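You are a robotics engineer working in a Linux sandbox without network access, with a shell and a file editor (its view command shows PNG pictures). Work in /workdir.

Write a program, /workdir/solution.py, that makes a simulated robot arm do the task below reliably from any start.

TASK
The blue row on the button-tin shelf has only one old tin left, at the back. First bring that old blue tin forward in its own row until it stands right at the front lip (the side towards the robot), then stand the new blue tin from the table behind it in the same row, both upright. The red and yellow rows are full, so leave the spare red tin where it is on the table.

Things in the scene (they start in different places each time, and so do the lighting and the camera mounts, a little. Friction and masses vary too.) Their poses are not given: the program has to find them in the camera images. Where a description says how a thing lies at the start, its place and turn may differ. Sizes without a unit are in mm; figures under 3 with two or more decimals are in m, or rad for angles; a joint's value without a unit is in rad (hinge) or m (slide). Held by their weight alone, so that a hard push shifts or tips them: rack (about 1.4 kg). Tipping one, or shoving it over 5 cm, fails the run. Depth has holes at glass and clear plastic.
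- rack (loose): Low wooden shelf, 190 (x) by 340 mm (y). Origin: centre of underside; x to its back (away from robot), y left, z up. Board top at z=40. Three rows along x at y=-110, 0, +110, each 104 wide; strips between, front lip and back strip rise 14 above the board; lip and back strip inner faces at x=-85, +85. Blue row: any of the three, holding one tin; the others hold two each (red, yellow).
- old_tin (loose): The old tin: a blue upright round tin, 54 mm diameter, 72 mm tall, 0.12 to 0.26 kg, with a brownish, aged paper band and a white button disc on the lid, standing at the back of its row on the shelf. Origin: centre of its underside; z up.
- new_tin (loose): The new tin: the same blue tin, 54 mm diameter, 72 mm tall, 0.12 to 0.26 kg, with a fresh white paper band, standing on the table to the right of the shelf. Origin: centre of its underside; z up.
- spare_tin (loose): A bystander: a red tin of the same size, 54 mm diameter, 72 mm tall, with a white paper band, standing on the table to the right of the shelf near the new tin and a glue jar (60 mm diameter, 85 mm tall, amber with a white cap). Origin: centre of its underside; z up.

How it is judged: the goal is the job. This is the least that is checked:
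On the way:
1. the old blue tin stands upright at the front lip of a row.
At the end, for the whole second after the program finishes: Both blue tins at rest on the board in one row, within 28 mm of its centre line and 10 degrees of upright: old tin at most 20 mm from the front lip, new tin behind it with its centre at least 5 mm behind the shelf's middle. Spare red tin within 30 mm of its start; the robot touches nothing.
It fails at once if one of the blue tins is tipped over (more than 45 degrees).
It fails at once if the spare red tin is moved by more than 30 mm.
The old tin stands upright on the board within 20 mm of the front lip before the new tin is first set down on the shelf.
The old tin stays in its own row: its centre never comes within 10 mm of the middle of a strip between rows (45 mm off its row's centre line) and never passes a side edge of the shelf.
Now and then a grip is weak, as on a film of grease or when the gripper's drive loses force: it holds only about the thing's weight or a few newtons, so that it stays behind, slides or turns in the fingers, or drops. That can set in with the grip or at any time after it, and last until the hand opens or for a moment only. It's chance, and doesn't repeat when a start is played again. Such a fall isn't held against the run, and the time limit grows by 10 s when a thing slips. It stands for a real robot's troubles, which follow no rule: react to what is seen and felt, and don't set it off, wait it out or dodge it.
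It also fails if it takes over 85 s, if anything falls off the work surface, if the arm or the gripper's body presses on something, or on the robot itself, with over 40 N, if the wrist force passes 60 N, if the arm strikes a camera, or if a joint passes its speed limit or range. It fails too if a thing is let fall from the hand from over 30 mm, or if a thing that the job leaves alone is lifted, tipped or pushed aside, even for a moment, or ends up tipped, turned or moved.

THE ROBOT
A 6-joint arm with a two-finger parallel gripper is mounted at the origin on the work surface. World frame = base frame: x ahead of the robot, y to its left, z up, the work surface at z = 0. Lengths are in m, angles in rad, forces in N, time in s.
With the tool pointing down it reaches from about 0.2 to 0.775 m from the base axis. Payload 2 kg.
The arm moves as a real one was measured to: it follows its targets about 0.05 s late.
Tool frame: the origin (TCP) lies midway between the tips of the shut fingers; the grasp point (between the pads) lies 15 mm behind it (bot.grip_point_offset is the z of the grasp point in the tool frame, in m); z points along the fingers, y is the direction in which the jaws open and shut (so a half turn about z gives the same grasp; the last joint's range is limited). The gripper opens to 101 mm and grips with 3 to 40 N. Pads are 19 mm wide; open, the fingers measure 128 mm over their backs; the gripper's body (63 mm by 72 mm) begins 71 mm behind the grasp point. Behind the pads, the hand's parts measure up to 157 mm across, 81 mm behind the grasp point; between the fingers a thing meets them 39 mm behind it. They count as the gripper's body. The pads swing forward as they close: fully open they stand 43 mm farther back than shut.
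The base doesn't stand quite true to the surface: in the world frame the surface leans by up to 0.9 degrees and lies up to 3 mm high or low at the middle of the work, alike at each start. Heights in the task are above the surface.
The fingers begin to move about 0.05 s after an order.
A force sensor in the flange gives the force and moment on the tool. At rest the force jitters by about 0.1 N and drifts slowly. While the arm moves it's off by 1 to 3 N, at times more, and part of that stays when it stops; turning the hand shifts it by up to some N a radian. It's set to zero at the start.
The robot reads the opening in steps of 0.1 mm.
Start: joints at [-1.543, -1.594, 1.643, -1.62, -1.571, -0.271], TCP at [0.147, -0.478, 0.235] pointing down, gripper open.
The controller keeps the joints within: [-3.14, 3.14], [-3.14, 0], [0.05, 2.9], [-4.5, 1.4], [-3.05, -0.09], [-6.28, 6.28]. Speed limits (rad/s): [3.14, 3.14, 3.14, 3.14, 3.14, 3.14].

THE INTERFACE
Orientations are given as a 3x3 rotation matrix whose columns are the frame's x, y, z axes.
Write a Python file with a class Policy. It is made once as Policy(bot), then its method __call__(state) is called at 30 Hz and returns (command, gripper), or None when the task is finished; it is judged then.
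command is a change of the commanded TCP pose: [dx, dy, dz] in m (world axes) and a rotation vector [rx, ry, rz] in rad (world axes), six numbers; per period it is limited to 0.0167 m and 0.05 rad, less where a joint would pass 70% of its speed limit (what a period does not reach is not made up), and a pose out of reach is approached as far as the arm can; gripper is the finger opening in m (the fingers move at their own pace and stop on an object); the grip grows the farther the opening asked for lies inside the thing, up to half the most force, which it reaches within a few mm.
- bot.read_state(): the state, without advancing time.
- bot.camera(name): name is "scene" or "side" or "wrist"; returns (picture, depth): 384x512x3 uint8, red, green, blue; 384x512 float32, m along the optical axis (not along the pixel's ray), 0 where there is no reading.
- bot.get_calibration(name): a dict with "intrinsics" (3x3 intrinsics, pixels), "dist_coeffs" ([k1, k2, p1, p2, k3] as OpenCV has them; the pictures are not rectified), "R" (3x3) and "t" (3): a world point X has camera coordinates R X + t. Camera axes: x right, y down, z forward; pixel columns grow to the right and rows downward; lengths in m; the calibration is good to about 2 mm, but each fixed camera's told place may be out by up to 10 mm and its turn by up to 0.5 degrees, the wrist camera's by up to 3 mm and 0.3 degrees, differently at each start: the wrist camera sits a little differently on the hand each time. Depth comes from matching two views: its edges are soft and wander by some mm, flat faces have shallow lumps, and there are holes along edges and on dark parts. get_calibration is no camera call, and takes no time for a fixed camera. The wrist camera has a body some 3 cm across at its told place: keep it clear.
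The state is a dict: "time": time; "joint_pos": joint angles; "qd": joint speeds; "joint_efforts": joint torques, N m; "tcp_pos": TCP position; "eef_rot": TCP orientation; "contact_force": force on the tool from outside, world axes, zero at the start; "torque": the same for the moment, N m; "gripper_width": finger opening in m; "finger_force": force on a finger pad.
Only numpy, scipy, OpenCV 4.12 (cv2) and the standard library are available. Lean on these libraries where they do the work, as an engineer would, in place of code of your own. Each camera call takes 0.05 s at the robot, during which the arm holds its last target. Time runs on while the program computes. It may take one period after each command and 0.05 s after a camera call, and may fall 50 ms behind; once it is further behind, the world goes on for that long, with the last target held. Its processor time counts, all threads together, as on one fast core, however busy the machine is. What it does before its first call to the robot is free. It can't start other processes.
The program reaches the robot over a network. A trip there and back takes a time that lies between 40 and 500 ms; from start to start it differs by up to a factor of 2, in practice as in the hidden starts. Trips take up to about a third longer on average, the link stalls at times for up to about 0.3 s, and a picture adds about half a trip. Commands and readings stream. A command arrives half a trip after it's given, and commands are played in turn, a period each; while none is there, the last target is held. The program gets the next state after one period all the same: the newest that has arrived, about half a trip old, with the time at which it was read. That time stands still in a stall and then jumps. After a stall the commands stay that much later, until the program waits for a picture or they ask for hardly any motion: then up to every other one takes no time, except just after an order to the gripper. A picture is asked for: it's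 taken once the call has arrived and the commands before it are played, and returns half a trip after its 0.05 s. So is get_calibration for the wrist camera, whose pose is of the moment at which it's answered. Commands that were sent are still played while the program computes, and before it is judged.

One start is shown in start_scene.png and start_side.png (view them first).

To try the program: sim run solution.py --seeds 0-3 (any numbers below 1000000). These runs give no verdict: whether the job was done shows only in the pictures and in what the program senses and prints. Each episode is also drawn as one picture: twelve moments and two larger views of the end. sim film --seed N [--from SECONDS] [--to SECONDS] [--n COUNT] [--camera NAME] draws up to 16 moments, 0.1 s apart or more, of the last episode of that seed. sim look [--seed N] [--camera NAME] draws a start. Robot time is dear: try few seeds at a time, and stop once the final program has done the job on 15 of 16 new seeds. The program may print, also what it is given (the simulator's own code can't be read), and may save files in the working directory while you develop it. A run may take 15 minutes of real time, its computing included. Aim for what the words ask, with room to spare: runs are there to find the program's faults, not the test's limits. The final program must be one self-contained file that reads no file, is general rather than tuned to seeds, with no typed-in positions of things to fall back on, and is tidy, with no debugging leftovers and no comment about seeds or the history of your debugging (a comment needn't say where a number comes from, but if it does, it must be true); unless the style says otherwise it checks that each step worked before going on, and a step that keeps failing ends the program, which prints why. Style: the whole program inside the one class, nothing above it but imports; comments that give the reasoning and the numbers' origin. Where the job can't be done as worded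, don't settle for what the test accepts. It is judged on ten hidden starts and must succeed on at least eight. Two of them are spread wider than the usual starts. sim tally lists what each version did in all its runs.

View /workdir/start_scene.png

View /workdir/start_side.png

```bash
cd /workdir; ls -la; sim --help; sim run --help; sim look --help; sim film --help; nproc; python3 -V
```

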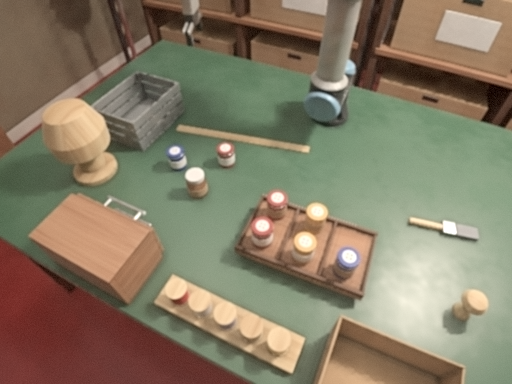

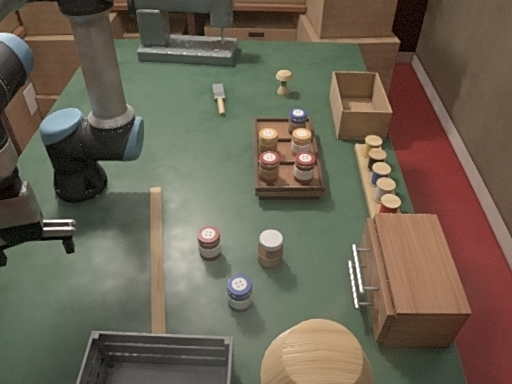

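```text
total 560
drwxr-xr-x  3 agent agent   4096 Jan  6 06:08 .
drwxr-xr-x 23 root  root    4096 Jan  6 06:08 ..
drwxr-xr-x  2 agent agent   4096 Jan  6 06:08 pics
-rw-r--r--  1 agent agent 277707 Jan  1  1970 start_scene.png
-rw-r--r--  1 agent agent 280916 Jan  1  1970 start_side.png
usage: sim [-h] {run,look,film,tally} ...

positional arguments:
  {run,look,film,tally}

options:
  -h, --help            show this help message and exit
usage: sim run [-h] [--seeds SEEDS] [--film] program

positional arguments:
  program

options:
  -h, --help     show this help message and exit
  --seeds SEEDS
  --film
usage: sim look [-h] [--seed SEED] [--camera CAMERA]

options:
  -h, --help       show this help message and exit
  --seed SEED
  --camera CAMERA
usage: sim film [-h] [--seed SEED] [--from START] [--to STOP] [--n N]
                [--camera CAMERA]

options:
  -h, --help       show this help message and exit
  --seed SEED
  --from START
  --to STOP
  --n N
  --camera CAMERA
4
Python 3.13.15
```

```bash
cd /workdir; mkdir -p dev; cat > dev/cap.py <<'E'
import numpy as np, pickle, time, os
class Policy:
    def __init__(s,bot):
        s.bot=bot
    def __call__(s,st):
        b=s.bot
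        d={'st':st}
        print(st, b.grip_point_offset)
        for n in ('scene','side','wrist'):
            d[n]=b.camera(n)+(b.get_calibration(n),)
            print(n,d[n][2],b.read_state()['time'])
        i=0
        while os.path.exists(f'dev/cap{i}.pkl'): i+=1
        pickle.dump(d,open(f'dev/cap{i}.pkl','wb'))
        return None
E
sim run dev/cap.py --seeds 0; ls pics dev
```

```text
seed 0: ran (2.36 s)
  peaks (forces smoothed over 0.04 s; joint_speed as a share of its limit): {'wrist_N': 0.02, 'joint_speed': 0.0}
  printed:
    {'time': 0.0, 'joint_pos': array([-1.543296, -1.5939  ,  1.6434  , -1.6203  , -1.5708  , -0.271308]), 'qd': array([ 0.00050096, -0.00056432, -0.00160384, -0.00038544, -0.00156132,
            0.00023459]), 'joint_efforts': array([-3.79838657e-03, -2.15894983e+01, -2.24984731e+01, -2.42726914e+00,
           -1.56757976e-02,  1.33172543e-02]), 'tcp_pos': array([ 0.14719343, -0.4778362 ,  0.23499387]), 'eef_rot': array([[ 2.94381548e-01, -9.55687974e-01, -3.57081462e-06],
           [-9.55687974e-01, -2.94381548e-01, -3.77281784e-06],
           [ 2.55445470e-06,  4.52323254e-06, -1.00000000e+00]]), 'contact_force': array([0., 0., 0.]), 'torque': array([-2.99880770e-05, -4.21941824e-04,  2.55236997e-04]), 'finger_force': 0.0, 'gripper_width': 0.100838} -0.015
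    scene {'intrinsics': array([[321.49972936,   0.        , 263.34485836],
           [  0.        , 321.49972936, 181.35819206],
           [  0.        ,   0.        ,   1.        ]]), 'dist_coeffs': array([-0.07437534,  0.        ,  0.        ,  0.        ,  0.        ]), 'R': array([[-0.43335077,  0.90121042,  0.00518543],
           [ 0.70297305,  0.34161676, -0.62380035],
           [-0.5639468 , -0.26667915, -0.78156653]]), 't': array([ 0.27239193, -0.28031789,  1.25842737])} 0.1917
    side {'intrinsics': array([[439.48365266,   0.        , 253.8316108 ],
           [  0.        , 439.48365266, 191.65526158],
           [  0.        ,   0.        ,   1.        ]]), 'dist_coeffs': array([-0.0917248,  0.       ,  0.       ,  0.       ,  0.       ]), 'R': array([[ 0.9991982 ,  0.0392693 ,  0.00780231],
           [ 0.03272465, -0.68877425, -0.72423693],
           [-0.02306625,  0.72391157, -0.68950706]]), 't': array([-0.48978026, -0.03715697,  1.24667244])} 0.5417
    wrist {'intrinsics': array([[363.6380857 ,   0.        , 252.45701779],
           [  0.        , 363.6380857 , 193.77074697],
           [  0.        ,   0.        ,   1.        ]]), 'dist_coeffs': array([-0.06940109,  0.        ,  0.        ,  0.        ,  0.        ]), 'R': array([[-9.55559307e-01, -2.94798897e-01,  1.45885990e-04],
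           [-2.71102630e-01,  8.78944550e-01,  3.92377169e-01],
           [-1.15800582e-01,  3.74900105e-01, -9.19804401e-01]]), 't': array([-0.02396996,  0.38126205,  0.60583378])} 0.9833
1 run
dev:
cap.py
cap0.pkl

pics:
```

```bash
cd /workdir; cat > dev/v.py <<'E'
import pickle,cv2,numpy as np,sys
np.set_printoptions(precision=4,suppress=True)
d=pickle.load(open('dev/cap0.pkl','rb'))
rows=[]
for n in ('scene','side','wrist'):
    im,dp,c=d[n]
    print(n,-c['R'].T@c['t'], dp.max(), (dp==0).mean())
    dv=cv2.applyColorMap(np.clip(dp/2*255,0,255).astype(np.uint8),cv2.COLORMAP_TURBO);dv[dp==0]=0
    rows.append(np.hstack([im[...,::-1],dv]))
cv2.imwrite('dev/o.png',np.vstack(rows))
c=d['wrist'][2];st=d['st']
print(st['eef_rot'].T@(-c['R'].T@c['t']-st['tcp_pos']), st['eef_rot'].T@c['R'].T)
E
python3 dev/v.py; for s in 1 2 3 4 5 6; do sim look --seed $s; done; ls pics
```

View /workdir/dev/o.png

```text
scene [1.0248 0.1859 0.8073] 3.308858 0.047210693359375
side [ 0.5194 -0.9088  0.8365] 3.2415369 0.066436767578125
wrist [ 0.1506 -0.5693  0.4077] 1.2441508 0.035695393880208336
[ 0.0884  0.0237 -0.1727] [[ 0.0004 -0.9198 -0.3924]
 [ 1.      0.0003  0.0003]
 [-0.0001 -0.3924  0.9198]]
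picture: /workdir/pics/look_1.png
picture: /workdir/pics/look_2.png
picture: /workdir/pics/look_3.png
picture: /workdir/pics/look_4.png
picture: /workdir/pics/look_5.png
picture: /workdir/pics/look_6.png
look_1.png
look_2.png
look_3.png
look_4.png
look_5.png
look_6.png
```

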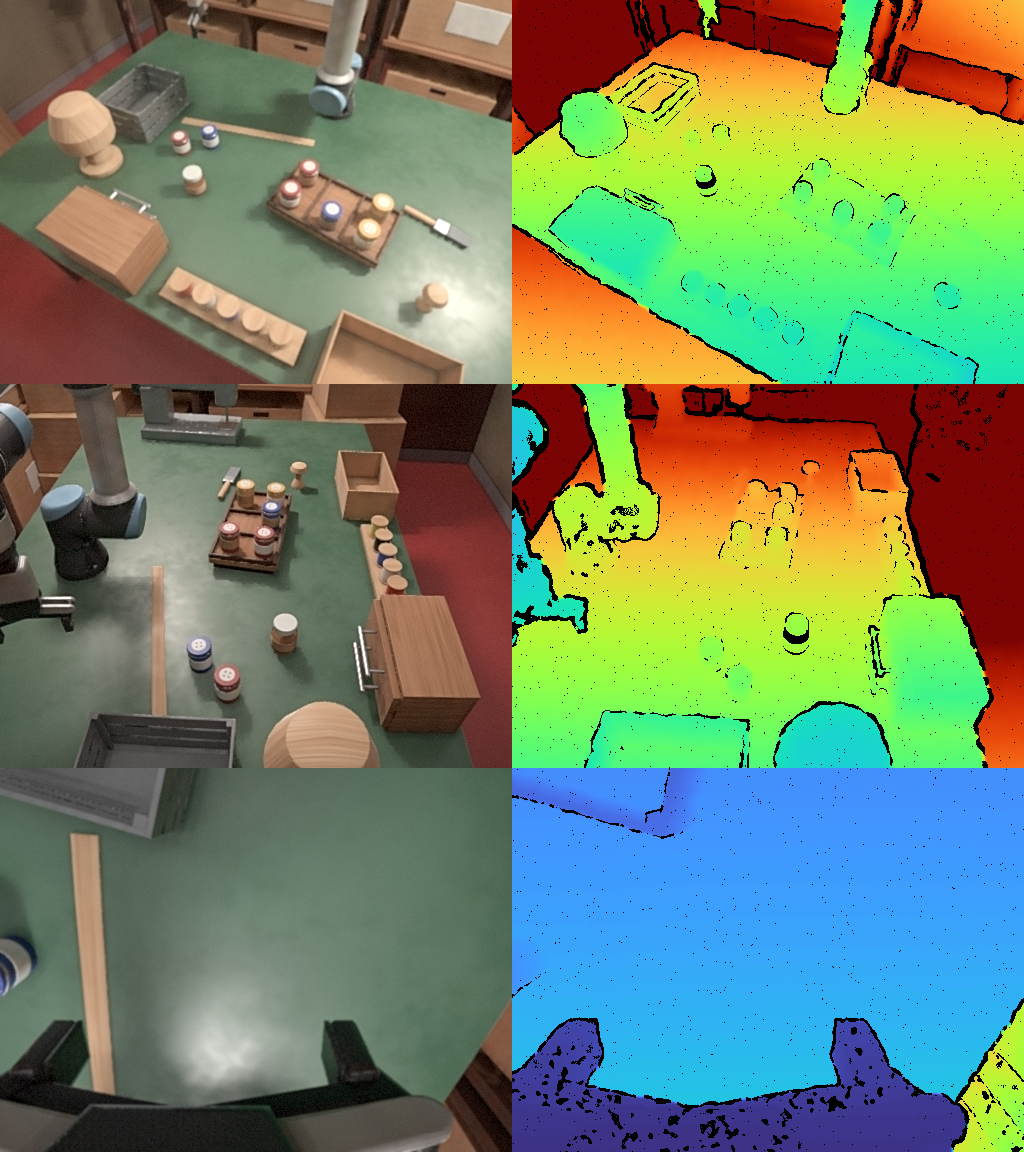

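```bash
cd /workdir; python3 -c "
import cv2,numpy as np
a=[cv2.imread(f'pics/look_{i}.png') for i in range(1,7)]
print(a[0].shape)
cv2.imwrite('dev/o.png',np.vstack([np.hstack(a[:3]),np.hstack(a[3:])]) if a[0].shape[1]<800 else np.vstack(a))"
```

View /workdir/dev/o.png

```text
(384, 512, 3)
```

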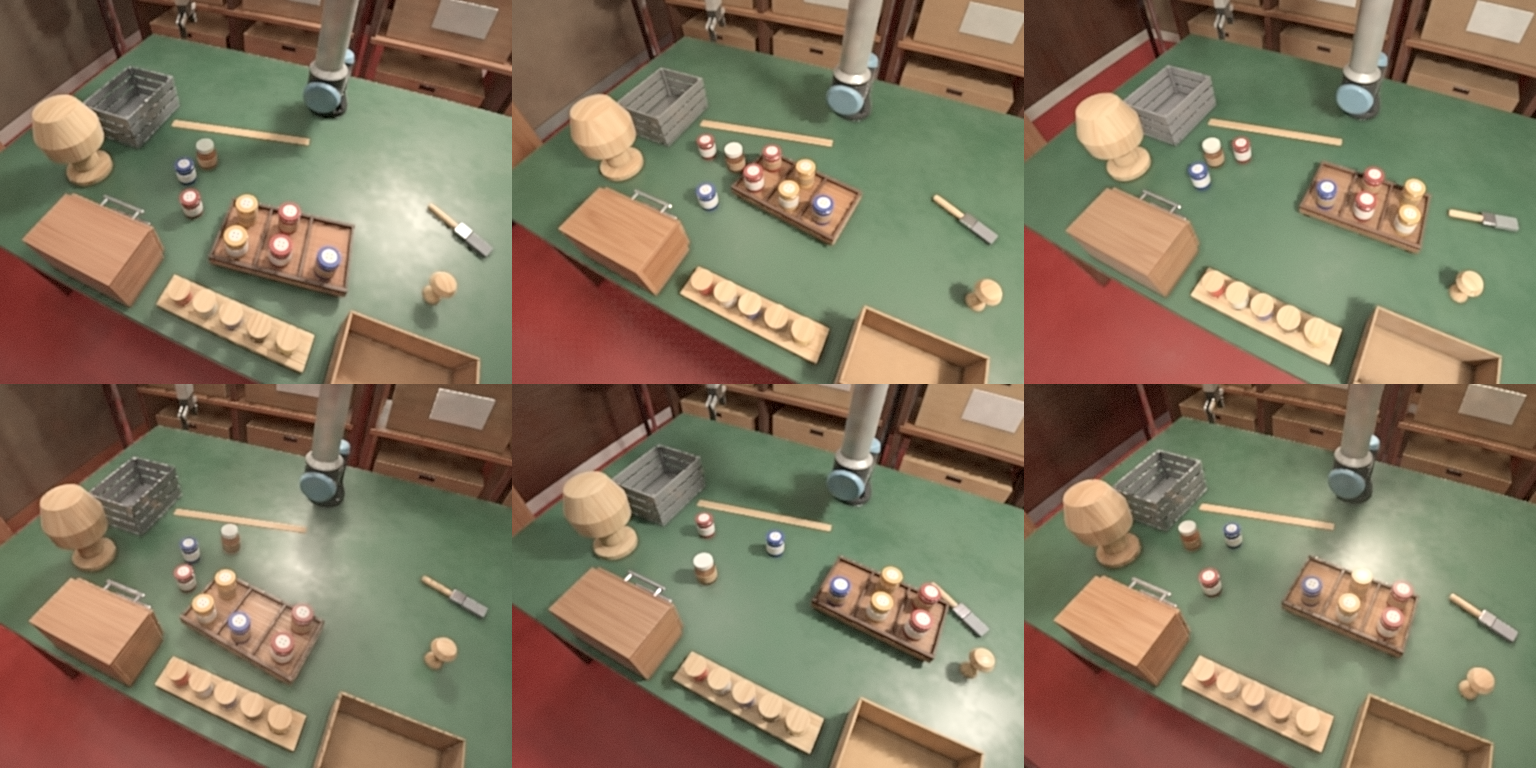

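```bash
cd /workdir; cat > dev/hm.py <<'E'
import pickle,cv2,numpy as np,sys
np.set_printoptions(precision=4,suppress=True)
def cloud(im,dp,c):
    v,u=np.mgrid[:384,:512]
    n=cv2.undistortPoints(np.stack([u,v],-1).reshape(-1,1,2).astype(np.float32),c['intrinsics'],c['dist_coeffs']).reshape(384,512,2)
    P=np.dstack([n,np.ones((384,512))])*dp[...,None]
    return (P-c['t'])@c['R']
def top(im,dp,c,x0,x1,y0,y1,res,zm=.15):
    P=cloud(im,dp,c); ok=dp>0
    p=P[ok];col=im[ok];o=np.argsort(p[:,2]);p=p[o];col=col[o]
    i=((p[:,0]-x0)/res).astype(int);j=((p[:,1]-y0)/res).astype(int)
    H,W=int((x1-x0)/res),int((y1-y0)/res)
    k=(i>=0)&(i<H)&(j>=0)&(j<W)
    Z=np.full((H,W),-1.);C=np.zeros((H,W,3),np.uint8)
    Z[i[k],j[k]]=p[k,2];C[i[k],j[k]]=col[k][:,::-1]
    dv=cv2.applyColorMap(np.clip((Z+.01)/zm*255,0,255).astype(np.uint8),cv2.COLORMAP_TURBO);dv[Z==-1]=0
    return C,dv,Z
if __name__=='__main__':
    d=pickle.load(open('dev/cap0.pkl','rb'))
    rows=[]
    for n in ('scene','side'):
        C,dv,Z=top(*d[n],0.1,1.0,-.8,.6,.004,.3)
        rows.append(np.hstack([C,dv]))
        print(np.round(Z[:220,:350].reshape(22,10,35,10).max((1,3))*100).astype(int).clip(0).tolist().__repr__().replace('],','\n').replace(',',''))
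    cv2.imwrite('dev/o.png',cv2.resize(np.vstack(rows),None,fx=2,fy=2,interpolation=0))
E
python3 dev/hm.py
```

View /workdir/dev/o.png

```text
Traceback (most recent call last):
  File "/workdir/dev/hm.py", line 24, in <module>
    print(np.round(Z[:220,:350].reshape(22,10,35,10).max((1,3))*100).astype(int).clip(0).tolist().__repr__().replace('],','\n').replace(',',''))
                   ~~~~~~~~~~~~~~~~~~~~^^^^^^^^^^^^^
ValueError: cannot reshape array of size 76780 into shape (22,10,35,10)
```

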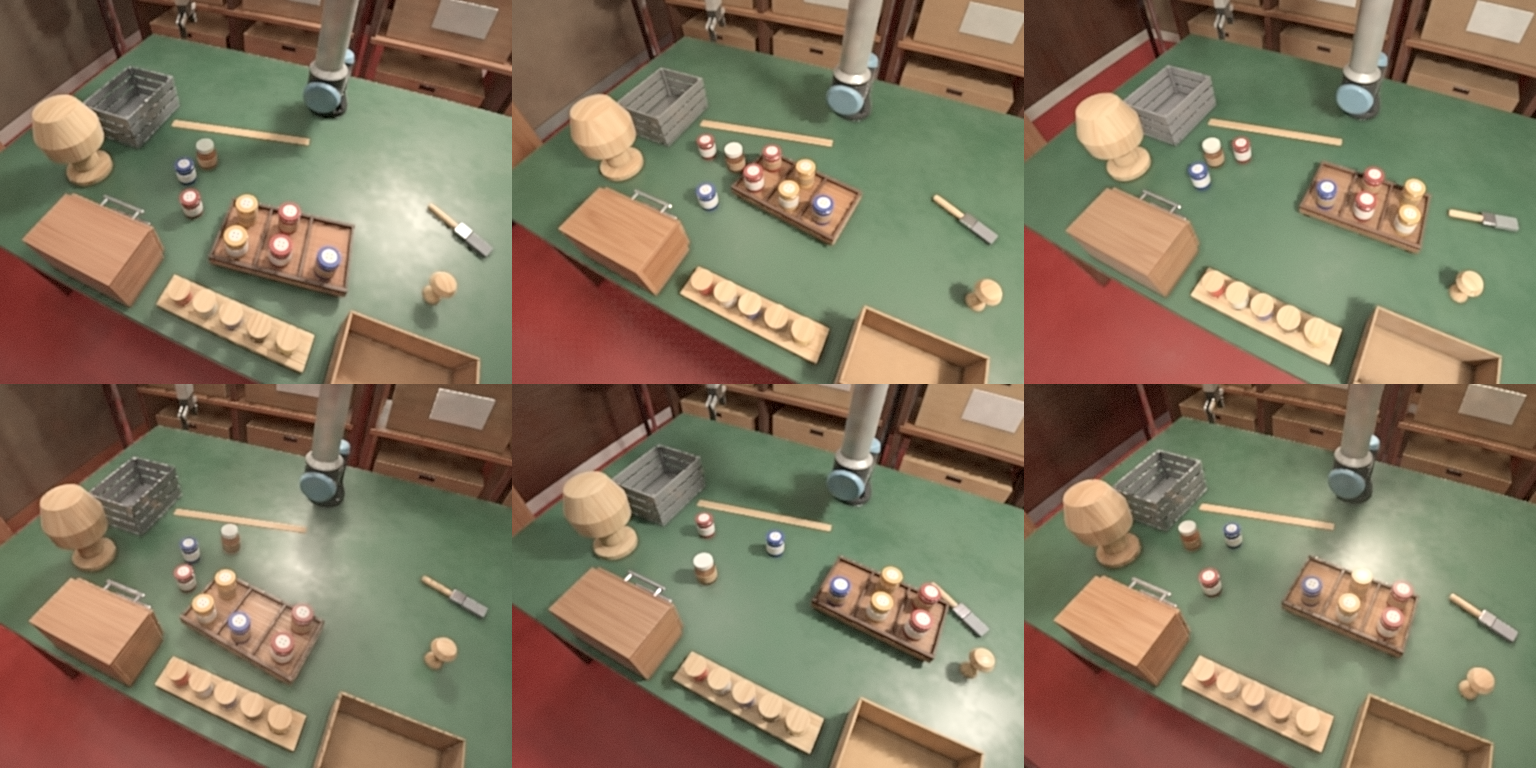

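```bash
cd /workdir; sed -i 's/Z\[:220,:350\].reshape(22,10,35,10)/Z[:220,:340].reshape(22,10,34,10)/' dev/hm.py; python3 dev/hm.py
```

View /workdir/dev/o.png

```text
[[0 0 0 0 3 3 36 38 39 1 1 1 1 1 1 1 1 1 25 45 6 48 1 1 1 1 1 1 1 1 1 1 1 1
 [0 0 7 0 0 10 1 39 40 1 1 1 1 1 1 1 1 1 25 48 48 48 1 1 1 1 1 1 1 1 1 1 1 1
 [0 13 13 13 13 13 13 1 34 1 1 1 1 1 1 1 1 1 21 26 26 22 1 1 1 1 1 1 1 1 1 1 1 1
 [8 13 13 4 8 10 13 1 1 1 1 1 1 1 1 1 1 1 1 1 1 1 1 1 1 1 1 1 1 1 1 1 1 1
 [10 13 1 2 0 11 13 1 1 1 2 2 1 1 1 1 1 1 1 1 2 1 1 1 1 1 1 1 1 1 1 1 1 1
 [10 13 1 2 0 0 13 1 1 2 3 5 1 1 1 1 1 1 1 3 4 4 2 2 1 1 2 2 1 1 1 1 1 1
 [11 13 4 4 0 7 13 1 3 3 6 8 8 1 1 1 1 1 1 6 10 10 6 5 4 4 3 6 3 3 3 3 3 2
 [11 13 8 5 8 8 13 1 5 7 6 8 8 1 1 1 1 1 1 5 12 12 6 6 6 6 10 9 6 2 3 3 3 3
 [13 14 14 12 12 12 13 1 4 8 8 1 1 1 1 1 1 1 1 5 12 12 6 6 5 7 12 12 6 1 1 1 2 1
 [15 0 19 16 15 13 13 1 1 7 8 2 2 1 1 1 1 1 1 9 12 10 6 11 9 7 12 12 5 1 1 1 1 1
 [0 0 0 23 23 21 1 1 1 1 1 4 8 8 1 1 1 1 3 6 12 12 6 12 12 12 12 8 2 1 1 1 1 1
 [0 22 24 26 26 26 23 1 1 1 1 4 9 9 8 1 1 1 1 6 6 6 6 12 12 12 12 6 1 1 2 5 3 1
 [0 0 25 27 27 27 25 1 1 1 1 1 8 9 4 1 1 1 1 1 1 1 1 1 6 6 6 6 1 1 9 9 6 1
 [2 4 24 26 27 26 25 1 1 1 1 1 1 1 1 1 1 1 1 1 1 1 1 1 1 1 1 1 1 1 10 10 4 1
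 [1 1 16 25 26 26 21 2 4 3 2 4 1 1 1 1 1 1 1 1 1 1 1 1 1 1 1 1 1 1 1 1 1 1
 [1 1 1 1 2 4 5 4 8 11 11 11 11 8 1 1 1 1 1 1 1 1 1 1 1 1 4 5 5 5 5 5 5 3
 [1 1 1 1 3 6 10 13 14 14 14 14 14 14 14 1 1 1 1 1 1 1 1 1 1 1 11 11 11 11 11 11 11 4
 [1 1 0 1 2 7 10 14 15 15 15 15 15 15 15 2 5 5 3 3 4 4 4 4 3 1 11 1 2 1 2 2 12 0
 [0 0 0 1 3 0 0 14 15 15 15 15 15 15 15 2 8 8 8 8 8 8 8 8 8 1 11 2 2 1 1 1 0 0
 [1 1 1 1 2 4 0 14 15 15 15 15 15 15 15 2 8 8 8 8 8 8 8 8 8 1 11 1 1 0 0 0 0 0
 [1 0 1 1 1 6 3 14 14 15 15 15 15 15 15 1 1 1 1 1 1 1 1 1 1 1 11 0 0 0 0 0 0 0
 [0 0 0 0 0 0 0 0 0 0 0 0 0 0 0 0 0 0 0 1 1 0 0 1 0 0 0 0 0 0 0 0 0 0]]
[[0 0 0 0 0 1 0 38 30 46 43 60 1 56 55 0 0 0 53 52 49 1 1 46 44 43 6 2 2 1 0 1 1 1
 [0 0 0 0 0 5 4 49 55 59 60 60 59 1 0 1 0 0 53 52 50 49 39 16 13 8 0 0 0 0 0 0 1 1
 [0 0 0 0 12 13 12 52 57 59 59 58 1 1 0 0 0 1 21 52 25 22 17 0 0 1 1 0 0 0 0 1 1 0
 [0 0 0 0 13 13 13 11 4 0 0 1 0 1 1 1 1 1 0 1 0 1 1 1 1 1 1 0 0 0 0 1 1 0
 [0 0 0 0 0 1 13 11 4 1 1 1 1 1 1 0 0 0 1 1 0 0 0 1 1 1 1 1 0 0 0 0 0 1
 [0 0 0 0 0 1 13 11 4 1 1 1 1 1 1 1 0 0 0 1 1 1 1 1 0 0 0 0 0 0 0 0 0 0
 [0 0 0 0 0 1 13 11 4 0 1 8 8 4 1 1 1 0 0 5 5 5 5 4 1 2 1 1 2 2 2 2 2 1
 [0 0 0 0 0 1 13 11 4 0 3 8 7 3 1 1 0 1 0 5 12 12 6 7 5 5 5 6 6 5 2 2 2 2
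 [0 0 0 0 0 1 13 11 4 7 7 4 0 0 0 1 1 1 0 5 12 11 9 7 5 11 11 10 9 0 0 2 0 0
 [0 0 0 0 12 12 13 5 2 7 7 4 0 0 0 1 1 0 0 9 11 10 6 5 6 11 11 9 5 1 2 1 0 0
 [0 0 0 20 21 20 10 4 0 0 1 0 0 1 1 0 0 0 1 11 12 11 11 12 11 11 11 10 7 5 3 1 0 0
 [0 0 0 26 26 25 20 2 3 0 0 0 9 9 8 3 1 1 1 5 10 6 11 11 11 11 11 10 0 0 2 1 1 0
 [0 0 0 26 27 26 24 0 4 2 0 0 9 9 7 3 1 0 1 1 1 1 0 1 5 5 5 4 3 1 9 9 7 3
 [0 0 0 26 27 26 24 0 0 3 0 1 0 0 0 0 0 0 1 1 1 1 0 0 1 1 1 1 1 1 9 9 7 0
 [0 0 0 25 26 25 21 14 8 4 0 1 0 0 0 0 0 0 0 0 0 0 0 0 0 1 1 1 0 0 0 0 4 2
 [0 0 0 0 18 16 0 4 6 10 10 10 10 7 0 0 0 0 0 0 0 0 1 1 1 0 1 0 0 0 0 0 1 1
 [0 0 0 0 0 3 4 3 13 14 14 13 13 13 13 5 0 0 0 0 0 0 1 1 0 0 10 9 9 9 10 10 10 8
 [0 0 0 0 0 0 0 14 14 14 14 14 14 14 14 11 7 4 2 2 2 2 2 2 2 8 10 9 6 4 2 8 10 9
 [0 0 0 0 0 0 0 14 14 14 14 14 14 14 14 11 8 7 8 8 8 7 7 7 7 5 10 8 0 2 2 1 10 9
 [0 0 0 0 0 0 0 13 14 14 14 14 14 14 14 10 7 7 7 7 7 7 7 7 7 5 10 8 6 3 2 1 10 10
 [0 0 0 0 0 0 0 14 14 14 14 14 14 14 14 0 0 2 2 1 1 2 1 1 1 3 10 9 9 9 9 9 10 9
 [0 0 0 0 0 0 0 0 10 10 10 10 10 10 10 6 0 0 0 0 0 0 0 0 0 0 0 0 6 5 1 0 0 0]]
```

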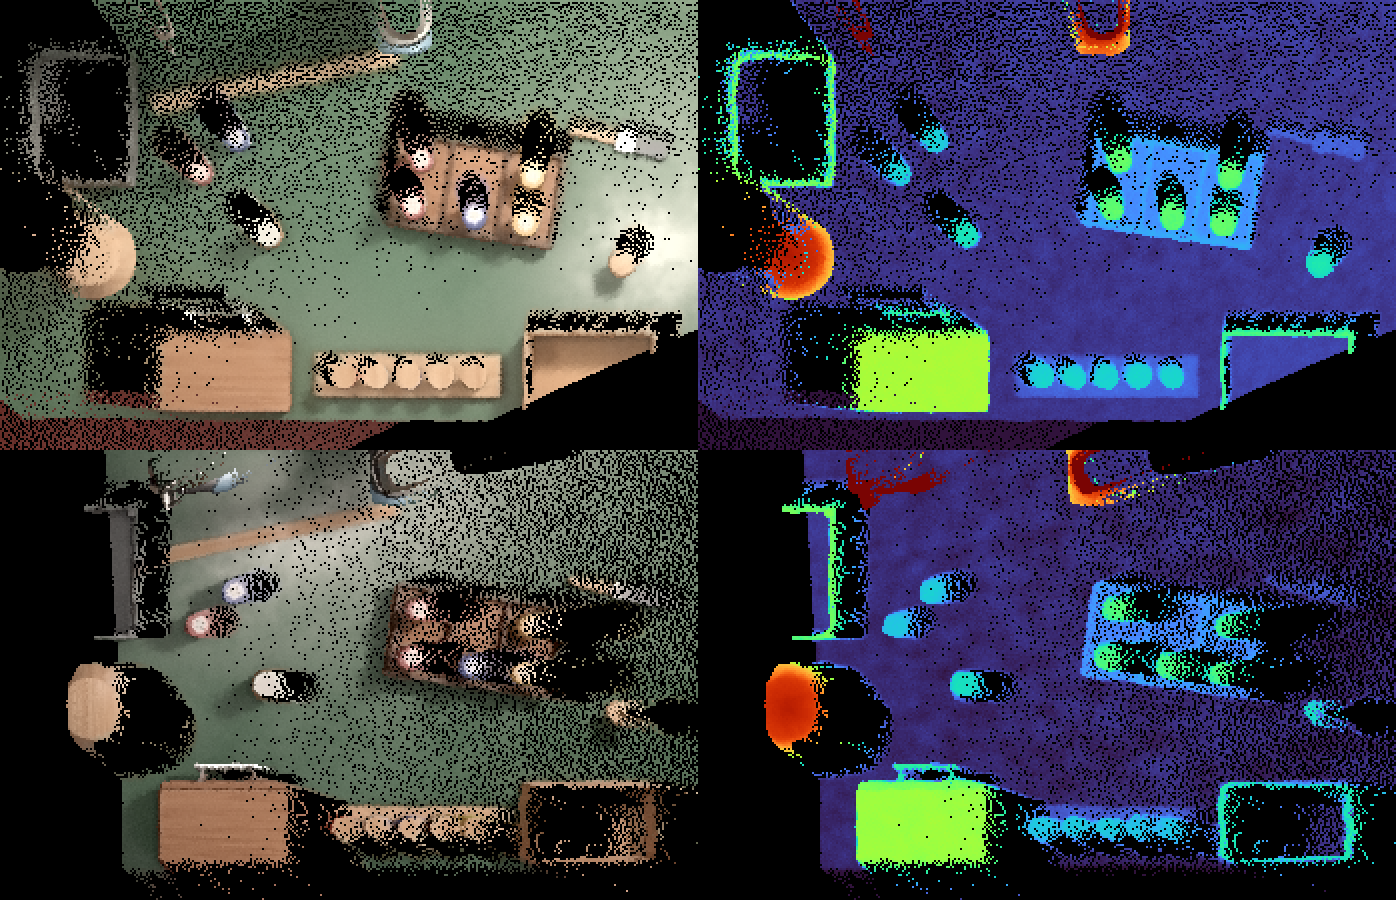

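```bash
cd /workdir; cat > dev/probe.py <<'E'
import numpy as np, pickle, cv2
from scipy.spatial.transform import Rotation as Ro
def cloud(im,dp,c):
    v,u=np.mgrid[:384,:512]
    n=cv2.undistortPoints(np.stack([u,v],-1).reshape(-1,1,2).astype(np.float32),c['intrinsics'],c['dist_coeffs']).reshape(384,512,2)
    P=np.dstack([n,np.ones((384,512))])*dp[...,None]
    return (P-c['t'])@c['R']
def down(a): return np.array([[np.cos(a),np.sin(a),0],[np.sin(a),-np.cos(a),0],[0,0,-1]])
class Policy:
    def __init__(s,bot):
        s.bot=bot;s.g=None;s.log=[];s.pics=[];s.w=.101
    def __call__(s,st):
        s.st=st
        if s.g is None:
            s.p=st['tcp_pos'].copy();s.R=st['eef_rot'].copy();s.g=s.run()
        s.log.append((st,s.p.copy(),s.w))
        try: return next(s.g),s.w
        except StopIteration:
            pickle.dump((s.log,s.pics),open('dev/probe.pkl','wb'));return None
    def wait(s,n):
        for _ in range(n): yield np.zeros(6)
    def mv(s,p,a,v=.3):
        d=np.array(p)-s.p;r=Ro.from_matrix(down(a)@s.R.T).as_rotvec()
        n=int(max(np.linalg.norm(d)/v,np.linalg.norm(r)/1.2,.3)*1.57*30)
        for k in np.diff((1-np.cos(np.linspace(0,np.pi,n+1)))/2):
            s.p=s.p+d*k
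            yield np.r_[d*k,r*k]
        s.R=down(a)
        yield from s.wait(18)
    def pic(s):
        x=s.bot.camera('wrist')+(s.bot.get_calibration('wrist'),);s.pics.append(x+(s.bot.read_state(),));return x
    def run(s):
        yield from s.mv([.39,-.33,.25],-.5)
        s.pic()
        yield from s.mv([.50,.15,.25],-.15)
        s.pic()
        yield from s.mv([.50,.15,.19],-.15)
        s.pic()
        yield from s.mv([.39,-.33,.19],-.15)
        im,dp,c=s.pic()
        P=cloud(im,dp,c);k=(dp>0)&(np.hypot(P[...,0]-.375,P[...,1]+.33)<.05)&(P[...,2]>.06)&(P[...,2]<.085)
        q=P[k].mean(0);zt=np.median(P[k][:,2]);print(q,zt)
        yield from s.mv([q[0],q[1],.10],-.15)
        s.pic()
        yield from s.mv([q[0],q[1],zt-.042],-.15,.08)
        s.pic()
        s.w=.044
        yield from s.wait(45)
        s.pic()
        yield from s.mv([q[0],q[1],zt+.02],-.15,.1)
        s.pic()
        yield from s.mv([q[0],q[1]+.1,zt+.02],-.15,.2)
        yield from s.mv([q[0],q[1]+.1,zt-.041],-.15,.1)
        yield from s.mv([q[0],q[1]+.1,zt-.044],-.15,.005)
        s.pic()
        s.w=.08
        yield from s.wait(30)
        yield from s.mv([q[0],q[1]+.1,.19],-.15,.2)
        s.pic()
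E
sim run dev/probe.py --seeds 0; cat > dev/v2.py <<'E'
import pickle,cv2,numpy as np
import matplotlib
E
python3 - <<'E'
import pickle,cv2,numpy as np,sys
sys.path.insert(0,'dev');from hm import *
log,pics=pickle.load(open('dev/probe.pkl','rb'))
ims=[p[0][...,::-1] for p in pics]
cv2.imwrite('dev/o.png',np.vstack([np.hstack(ims[i:i+3]) for i in (0,3,6)]))
C,dv,Z=top(*pics[1][:3],.33,.63,-.07,.37,.0012,.13)
C2,dv2,Z=top(*pics[2][:3],.33,.63,-.07,.37,.0012,.13)
cv2.imwrite('dev/o2.png',cv2.resize(np.vstack([np.hstack([C,dv]),np.hstack([C2,dv2])]),None,fx=2,fy=2,interpolation=0))
for st,p,w in log[::6]: print(round(st['time'],2),(st['tcp_pos']-p)*1000,round(p[2],4),st['contact_force'].round(1),w,round(st['gripper_width'],4),round(st['finger_force'],1))
E
```

View /workdir/dev/o.png

View /workdir/dev/o2.png

```text
seed 0: ran (28.95 s, 0.22 s of it while the program computed)
  peaks (forces smoothed over 0.04 s; joint_speed as a share of its limit): {'wrist_N': 31.19, 'joint_speed': 0.25}
  printed:
    [ 0.38445973 -0.3291646   0.07016762] 0.07063274500235328
seed 0 drawn, picture: /workdir/pics/film_2_0.png
1 run
0.0 [0. 0. 0.] 0.235 [0. 0. 0.] 0.101 0.1008 0.0
0.12 [-10.8781  -6.6298  -0.6738] 0.2357 [-0.2 -0.2  0.1] 0.101 0.1008 0.0
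0.31 [-32.8081 -19.9532  -2.1067] 0.2376 [-1.6 -0.4  0.3] 0.101 0.1008 0.0
0.53 [-48.8541 -29.755   -3.101 ] 0.2404 [-2.3  0.5 -1.6] 0.101 0.1008 0.0
0.72 [-60.0334 -36.593   -3.7195] 0.2436 [-3.5 -0.7 -0.2] 0.101 0.1008 0.0
0.91 [-59.4732 -36.2596  -3.6415] 0.2466 [-3.8 -0.8 -1. ] 0.101 0.1008 0.0
1.11 [-46.1613 -28.1308  -2.8112] 0.2488 [-4.4  0.1 -0.4] 0.101 0.1008 0.0
1.33 [-20.6433 -12.5515  -1.2542] 0.2499 [-6.4 -0.4 -0.3] 0.101 0.1008 0.0
1.53 [-1.9933 -1.1697 -0.0863] 0.25 [-6.1 -0.6 -0.2] 0.101 0.1008 0.0
1.73 [ 0.0496  0.0485 -0.0172] 0.25 [-6.5 -1.2 -0.3] 0.101 0.1008 0.0
1.93 [-0.0026 -0.0009  0.0005] 0.25 [-6.  -1.1 -0.4] 0.101 0.1008 0.0
2.59 [-0.7334 -3.1899  0.0005] 0.25 [-6.3 -1.1 -0.4] 0.101 0.1008 0.0
2.79 [ -3.8978 -16.9311  -0.0538] 0.25 [-6.2 -1.5 -0.5] 0.101 0.1008 0.0
3.0 [ -6.847  -29.807   -0.0652] 0.25 [-6.8 -3.1  0.1] 0.101 0.1008 0.0
3.2 [ -9.4594 -41.2456  -0.0507] 0.25 [-7.  -2.5 -0.1] 0.101 0.1008 0.0
3.39 [-12.447  -54.3041  -0.0488] 0.25 [-6.6  1.   0. ] 0.101 0.1008 0.0
3.59 [-14.375  -62.8736  -0.0077] 0.25 [-7.3 -1.6 -0.2] 0.101 0.1008 0.0
3.77 [-16.74   -73.2222   0.0256] 0.25 [-7.  -2.8  0.3] 0.101 0.1008 0.0
3.99 [-14.9328 -65.3384   0.0395] 0.25 [-7.6 -1.3  0.6] 0.101 0.1008 0.0
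4.17 [-15.506  -67.8179   0.0359] 0.25 [-7.9 -4.  -0.2] 0.101 0.1008 0.0
4.4 [-11.5249 -50.3421   0.0375] 0.25 [-8.8 -2.3  0. ] 0.101 0.1008 0.0
4.6 [ -9.0189 -39.3219   0.0185] 0.25 [-7.4 -2.3 -0.2] 0.101 0.1008 0.0
4.8 [ -5.97   -25.9597  -0.0027] 0.25 [-8.3 -3.2 -0.7] 0.101 0.1008 0.0
4.97 [ -3.2845 -14.2273  -0.0247] 0.25 [-8.2 -3.5 -0.4] 0.101 0.1008 0.0
5.19 [-0.2243 -0.8202 -0.0173] 0.25 [-8.5 -3.8 -0.1] 0.101 0.1008 0.0
5.38 [-0.0052  0.0323 -0.0183] 0.25 [-8.2 -3.5  0.2] 0.101 0.1008 0.0
5.6 [-0.0034  0.0021 -0.006 ] 0.25 [-8.6 -4.  -0.2] 0.101 0.1008 0.0
6.25 [-0.0027 -0.0039 16.9836] 0.233 [-8.5 -3.5  0.1] 0.101 0.1008 0.0
6.46 [ 0.3433  0.0131 38.5031] 0.1965 [-8.4 -3.4  0.7] 0.101 0.1008 0.0
6.66 [-0.2095 -0.0045  7.8515] 0.19 [-7.2 -2.9 -0.9] 0.101 0.1008 0.0
6.84 [-0.1096 -0.0073 -0.2452] 0.19 [-8.5 -3.   0.1] 0.101 0.1008 0.0
7.03 [-0.0021  0.0021 -0.0074] 0.19 [-8.3 -3.3  0.1] 0.101 0.1008 0.0
7.7 [ 0.4068  1.7916 -0.0025] 0.19 [-8.5 -3.1  0.2] 0.101 0.1008 0.0
7.92 [ 3.1701 13.8951 -0.0208] 0.19 [-8.3 -1.5  0.3] 0.101 0.1008 0.0
8.11 [ 6.4249 28.0787 -0.0215] 0.19 [-8.  -2.1  0.1] 0.101 0.1008 0.0
8.32 [ 9.0365 39.492  -0.0176] 0.19 [-8.2 -2.7  0.2] 0.101 0.1008 0.0
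8.51 [11.6202 50.7604 -0.0027] 0.19 [-8.4 -1.  -0.2] 0.101 0.1008 0.0
8.7 [14.1907 61.8236  0.0319] 0.19 [-8.  -3.1  0.3] 0.101 0.1008 0.0
8.91 [15.0861 65.6784  0.0409] 0.19 [-8.2 -3.2  0.2] 0.101 0.1008 0.0
9.12 [14.5719 63.2692  0.0492] 0.19 [-8.8 -3.5  0.5] 0.101 0.1008 0.0
9.32 [13.6441 59.3494 -0.0051] 0.19 [-8.1 -2.9 -0.6] 0.101 0.1008 0.0
9.45 [15.9709 69.5511  0.0234] 0.19 [-8.  -2.9  0.7] 0.101 0.1008 0.0
9.72 [ 9.9159 43.195   0.0126] 0.19 [-9.  -3.2 -0.7] 0.101 0.1008 0.0
9.89 [ 7.7699 33.9546 -0.0211] 0.19 [-9.3 -3.4 -0.3] 0.101 0.1008 0.0
10.12 [ 3.284  14.4501 -0.0448] 0.19 [-7.3 -3.2 -0.6] 0.101 0.1008 0.0
10.31 [ 0.3849  1.8297 -0.0214] 0.19 [-8.2 -3.7 -0.3] 0.101 0.1008 0.0
10.52 [-0.0243 -0.0424 -0.0241] 0.19 [-8.2 -2.6 -0.1] 0.101 0.1008 0.0
10.71 [-0.0029 -0.0004 -0.0062] 0.19 [-8.3 -2.8 -0.2] 0.101 0.1008 0.0
11.33 [ 1.0399 -0.1574 16.9427] 0.1731 [-8.2 -2.8  0. ] 0.101 0.1008 0.0
11.53 [ 3.6262 -0.5845 58.22  ] 0.1169 [-9.  -2.7 -3.5] 0.101 0.1008 0.0
11.74 [ 1.1234 -0.0493 19.4983] 0.1 [-7.8 -4.8 -1. ] 0.101 0.1008 0.0
11.94 [-0.1954  0.2253 -0.4766] 0.1 [-7.8 -2.9  0.1] 0.101 0.1008 0.0
12.12 [-0.0067 -0.0015 -0.0197] 0.1 [-7.8 -3.1 -0.1] 0.101 0.1008 0.0
12.77 [-0.0037  0.0046  0.3952] 0.0996 [-8.  -3.3  0.1] 0.101 0.1008 0.0
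12.97 [ 0.0219 -0.0332  5.8871] 0.0938 [-8.  -3.4  0.6] 0.101 0.1008 0.0
13.15 [ 0.016  -0.0245 12.7765] 0.0822 [-7.7 -3.4  0.3] 0.101 0.1008 0.0
13.36 [ 0.0292 -0.0441 16.4367] 0.067 [-8.1 -3.1  0.3] 0.101 0.1008 0.0
13.57 [ 0.0112 -0.0174 16.4809] 0.0513 [-8.7 -2.9  0.1] 0.101 0.1008 0.0
13.77 [-0.0101  0.014  13.8346] 0.0382 [-8.5 -3.1  0.9] 0.101 0.1008 0.0
13.95 [-0.0282  0.0303  9.4001] 0.0302 [-9.3 -3.1  0.5] 0.101 0.1008 0.0
14.16 [-0.0382  0.0451  2.0142] 0.0286 [-8.2 -2.8  0.2] 0.101 0.1008 0.0
14.37 [-0.0276  0.0294 -0.0599] 0.0286 [-8.6 -3.   0.5] 0.101 0.1008 0.0
14.56 [-0.0026  0.0029 -0.0071] 0.0286 [-8.3 -3.4  0.6] 0.101 0.1008 0.0
15.19 [-0.0039  0.0049 -0.0025] 0.0286 [-8.3 -2.9  0.2] 0.044 0.1008 0.0
15.38 [ 0.0021 -0.004   0.0038] 0.0286 [-8.6 -3.2  0.1] 0.044 0.0977 0.0
15.58 [-0.0078  0.0002 -0.0025] 0.0286 [-8.3 -3.1  0.3] 0.044 0.0776 0.0
15.79 [ 0.1177 -0.1254  0.189 ] 0.0286 [-8.  -2.6  2.8] 0.044 0.0535 21.3
15.99 [ 0.1193 -0.1278  0.1922] 0.0286 [-8.5 -2.8  2.8] 0.044 0.0535 21.3
16.18 [ 0.1193 -0.1278  0.1922] 0.0286 [-8.4 -2.7  2.9] 0.044 0.0535 21.3
16.39 [ 0.1193 -0.1278  0.1922] 0.0286 [-8.3 -2.7  2.9] 0.044 0.0535 21.3
16.59 [ 0.1193 -0.1278  0.1922] 0.0286 [-8.4 -2.9  2.6] 0.044 0.0535 21.3
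17.2 [ 0.1193 -0.1278 -4.2452] 0.0331 [-8.2 -2.9  2.9] 0.044 0.0535 21.3
17.43 [ -0.1519   0.2133 -15.6892] 0.0482 [-8.6 -3.2 -3.4] 0.044 0.0533 21.0
17.62 [ -0.1583   0.2123 -22.4489] 0.0679 [-8.1 -2.5 -3.3] 0.044 0.0533 21.0
17.82 [ -0.0772   0.1132 -19.1436] 0.0843 [-7.7 -3.2 -2.1] 0.044 0.0533 21.0
18.02 [-0.0272  0.0464 -8.1387] 0.0906 [-8.3 -3.1 -2. ] 0.044 0.0533 21.0
18.23 [ 0.0018  0.0069 -0.1944] 0.0906 [-8.4 -3.7 -2.1] 0.044 0.0533 21.0
18.38 [-0.0742  0.1088 -0.1385] 0.0906 [-8.5 -3.1 -2.3] 0.044 0.0533 21.0
18.62 [-0.079   0.1159 -0.1615] 0.0906 [-8.5 -3.5 -2.2] 0.044 0.0533 21.0
19.27 [ -0.0478 -15.4513  -0.1615] 0.0906 [-8.5 -4.3 -2.5] 0.044 0.0533 21.0
19.46 [ -0.139  -37.6635  -0.2479] 0.0906 [-8.8 -3.9 -2.1] 0.044 0.0533 21.0
19.65 [ -0.0951 -37.2891  -0.1887] 0.0906 [-8.3 -2.8 -1.8] 0.044 0.0533 21.0
19.85 [ -0.0637 -17.4033  -0.095 ] 0.0906 [-8.8 -3.8 -2.7] 0.044 0.0533 21.1
20.03 [ 0.0049 -0.2673 -0.0246] 0.0906 [-8.2 -2.7 -2.1] 0.044 0.0533 21.1
20.26 [-0.0811  0.1151 -0.1272] 0.0906 [-8.  -3.  -1.9] 0.044 0.0533 21.1
20.47 [-0.0939  0.0986  0.0492] 0.0904 [-8.2 -3.4 -2. ] 0.044 0.0533 21.1
20.66 [-0.0743  0.0844  8.682 ] 0.0817 [-8.2 -3.2 -1.9] 0.044 0.0533 21.1
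20.87 [-0.0095  0.0119 18.7356] 0.0635 [-8.2 -3.1 -1.5] 0.044 0.0533 21.1
21.04 [-0.0485  0.0556 23.0484] 0.0439 [-8.8 -3.3 -1.5] 0.044 0.0533 21.1
21.24 [-0.1244  0.1328 15.5437] 0.0313 [-7.7 -3.3 -1.6] 0.044 0.0533 21.1
21.47 [-0.1976  0.207   1.8747] 0.0296 [-8.5 -3.3 -2.4] 0.044 0.0533 21.1
21.66 [-0.1293  0.1383 -0.1996] 0.0296 [-8.2 -2.9 -2.1] 0.044 0.0533 21.1
21.85 [-0.1006  0.1122 -0.1372] 0.0296 [-8.  -3.  -1.9] 0.044 0.0533 21.1
22.07 [-0.1036  0.1095 -0.053 ] 0.0295 [-7.8 -3.  -1.8] 0.044 0.0533 21.1
22.15 [-0.1009  0.1065  0.566 ] 0.0289 [-8.5 -2.8 -2.1] 0.044 0.0533 21.1
22.44 [-0.101   0.1126  1.383 ] 0.028 [-8.  -2.9 -2. ] 0.044 0.0533 21.1
22.65 [-0.0998  0.1052  1.6597] 0.0271 [-8.3 -3.2 -1.8] 0.044 0.0533 21.1
22.86 [ 0.2038 -0.208   1.5998] 0.0266 [-10.7   0.2  13.4] 0.044 0.0535 22.2
23.07 [ 0.6221 -0.6135  1.4641] 0.0266 [-13.7   1.8  27.1] 0.044 0.0535 23.2
23.25 [ 0.7933 -0.7795  1.4267] 0.0266 [-13.6   2.3  29.9] 0.044 0.0535 23.4
23.47 [ 0.7971 -0.7837  1.4331] 0.0266 [-13.7   2.1  29.7] 0.044 0.0535 23.4
24.06 [ 0.7971 -0.7837  1.4331] 0.0266 [-13.7   2.1  29.8] 0.08 0.0535 23.4
24.28 [ 0.0045 -0.0038  0.0511] 0.0266 [-8.  -2.9  0.6] 0.08 0.0721 0.0
24.49 [-0.0031 -0.003   0.001 ] 0.0266 [-7.8 -3.2  0.3] 0.08 0.08 0.0
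24.68 [-0.0031 -0.003   0.001 ] 0.0266 [-8.  -3.2  0.2] 0.08 0.08 0.0
24.89 [-0.0031 -0.003   0.001 ] 0.0266 [-7.9 -3.1  0.2] 0.08 0.08 0.0
25.09 [-0.0031 -0.003  -6.879 ] 0.0335 [-8.1 -3.2  0. ] 0.08 0.08 0.0
25.3 [ -0.1692   0.1676 -25.4752] 0.0581 [-8.3 -3.4 -0.8] 0.08 0.08 0.0
25.5 [ -0.1049   0.1033 -38.3424] 0.0949 [-7.8 -3.1 -1. ] 0.08 0.08 0.0
25.68 [ -0.0275   0.0321 -45.2324] 0.1348 [-9.6 -3.  -0.5] 0.08 0.08 0.0
25.78 [  0.0079  -0.0076 -58.6848] 0.1684 [-8.2 -2.4 -0.5] 0.08 0.08 0.0
26.1 [ -0.3465   0.366  -44.3877] 0.1875 [-8.3 -3.3 -3. ] 0.08 0.08 0.0
26.3 [  0.0875  -0.0967 -16.3364] 0.19 [-8.  -2.9 -0.6] 0.08 0.08 0.0
26.5 [ 0.1103 -0.1221 -0.808 ] 0.19 [-8.4 -3.   0.5] 0.08 0.08 0.0
26.7 [-0.0003 -0.0061  0.0169] 0.19 [-8.2 -3.  -0.4] 0.08 0.08 0.0
```

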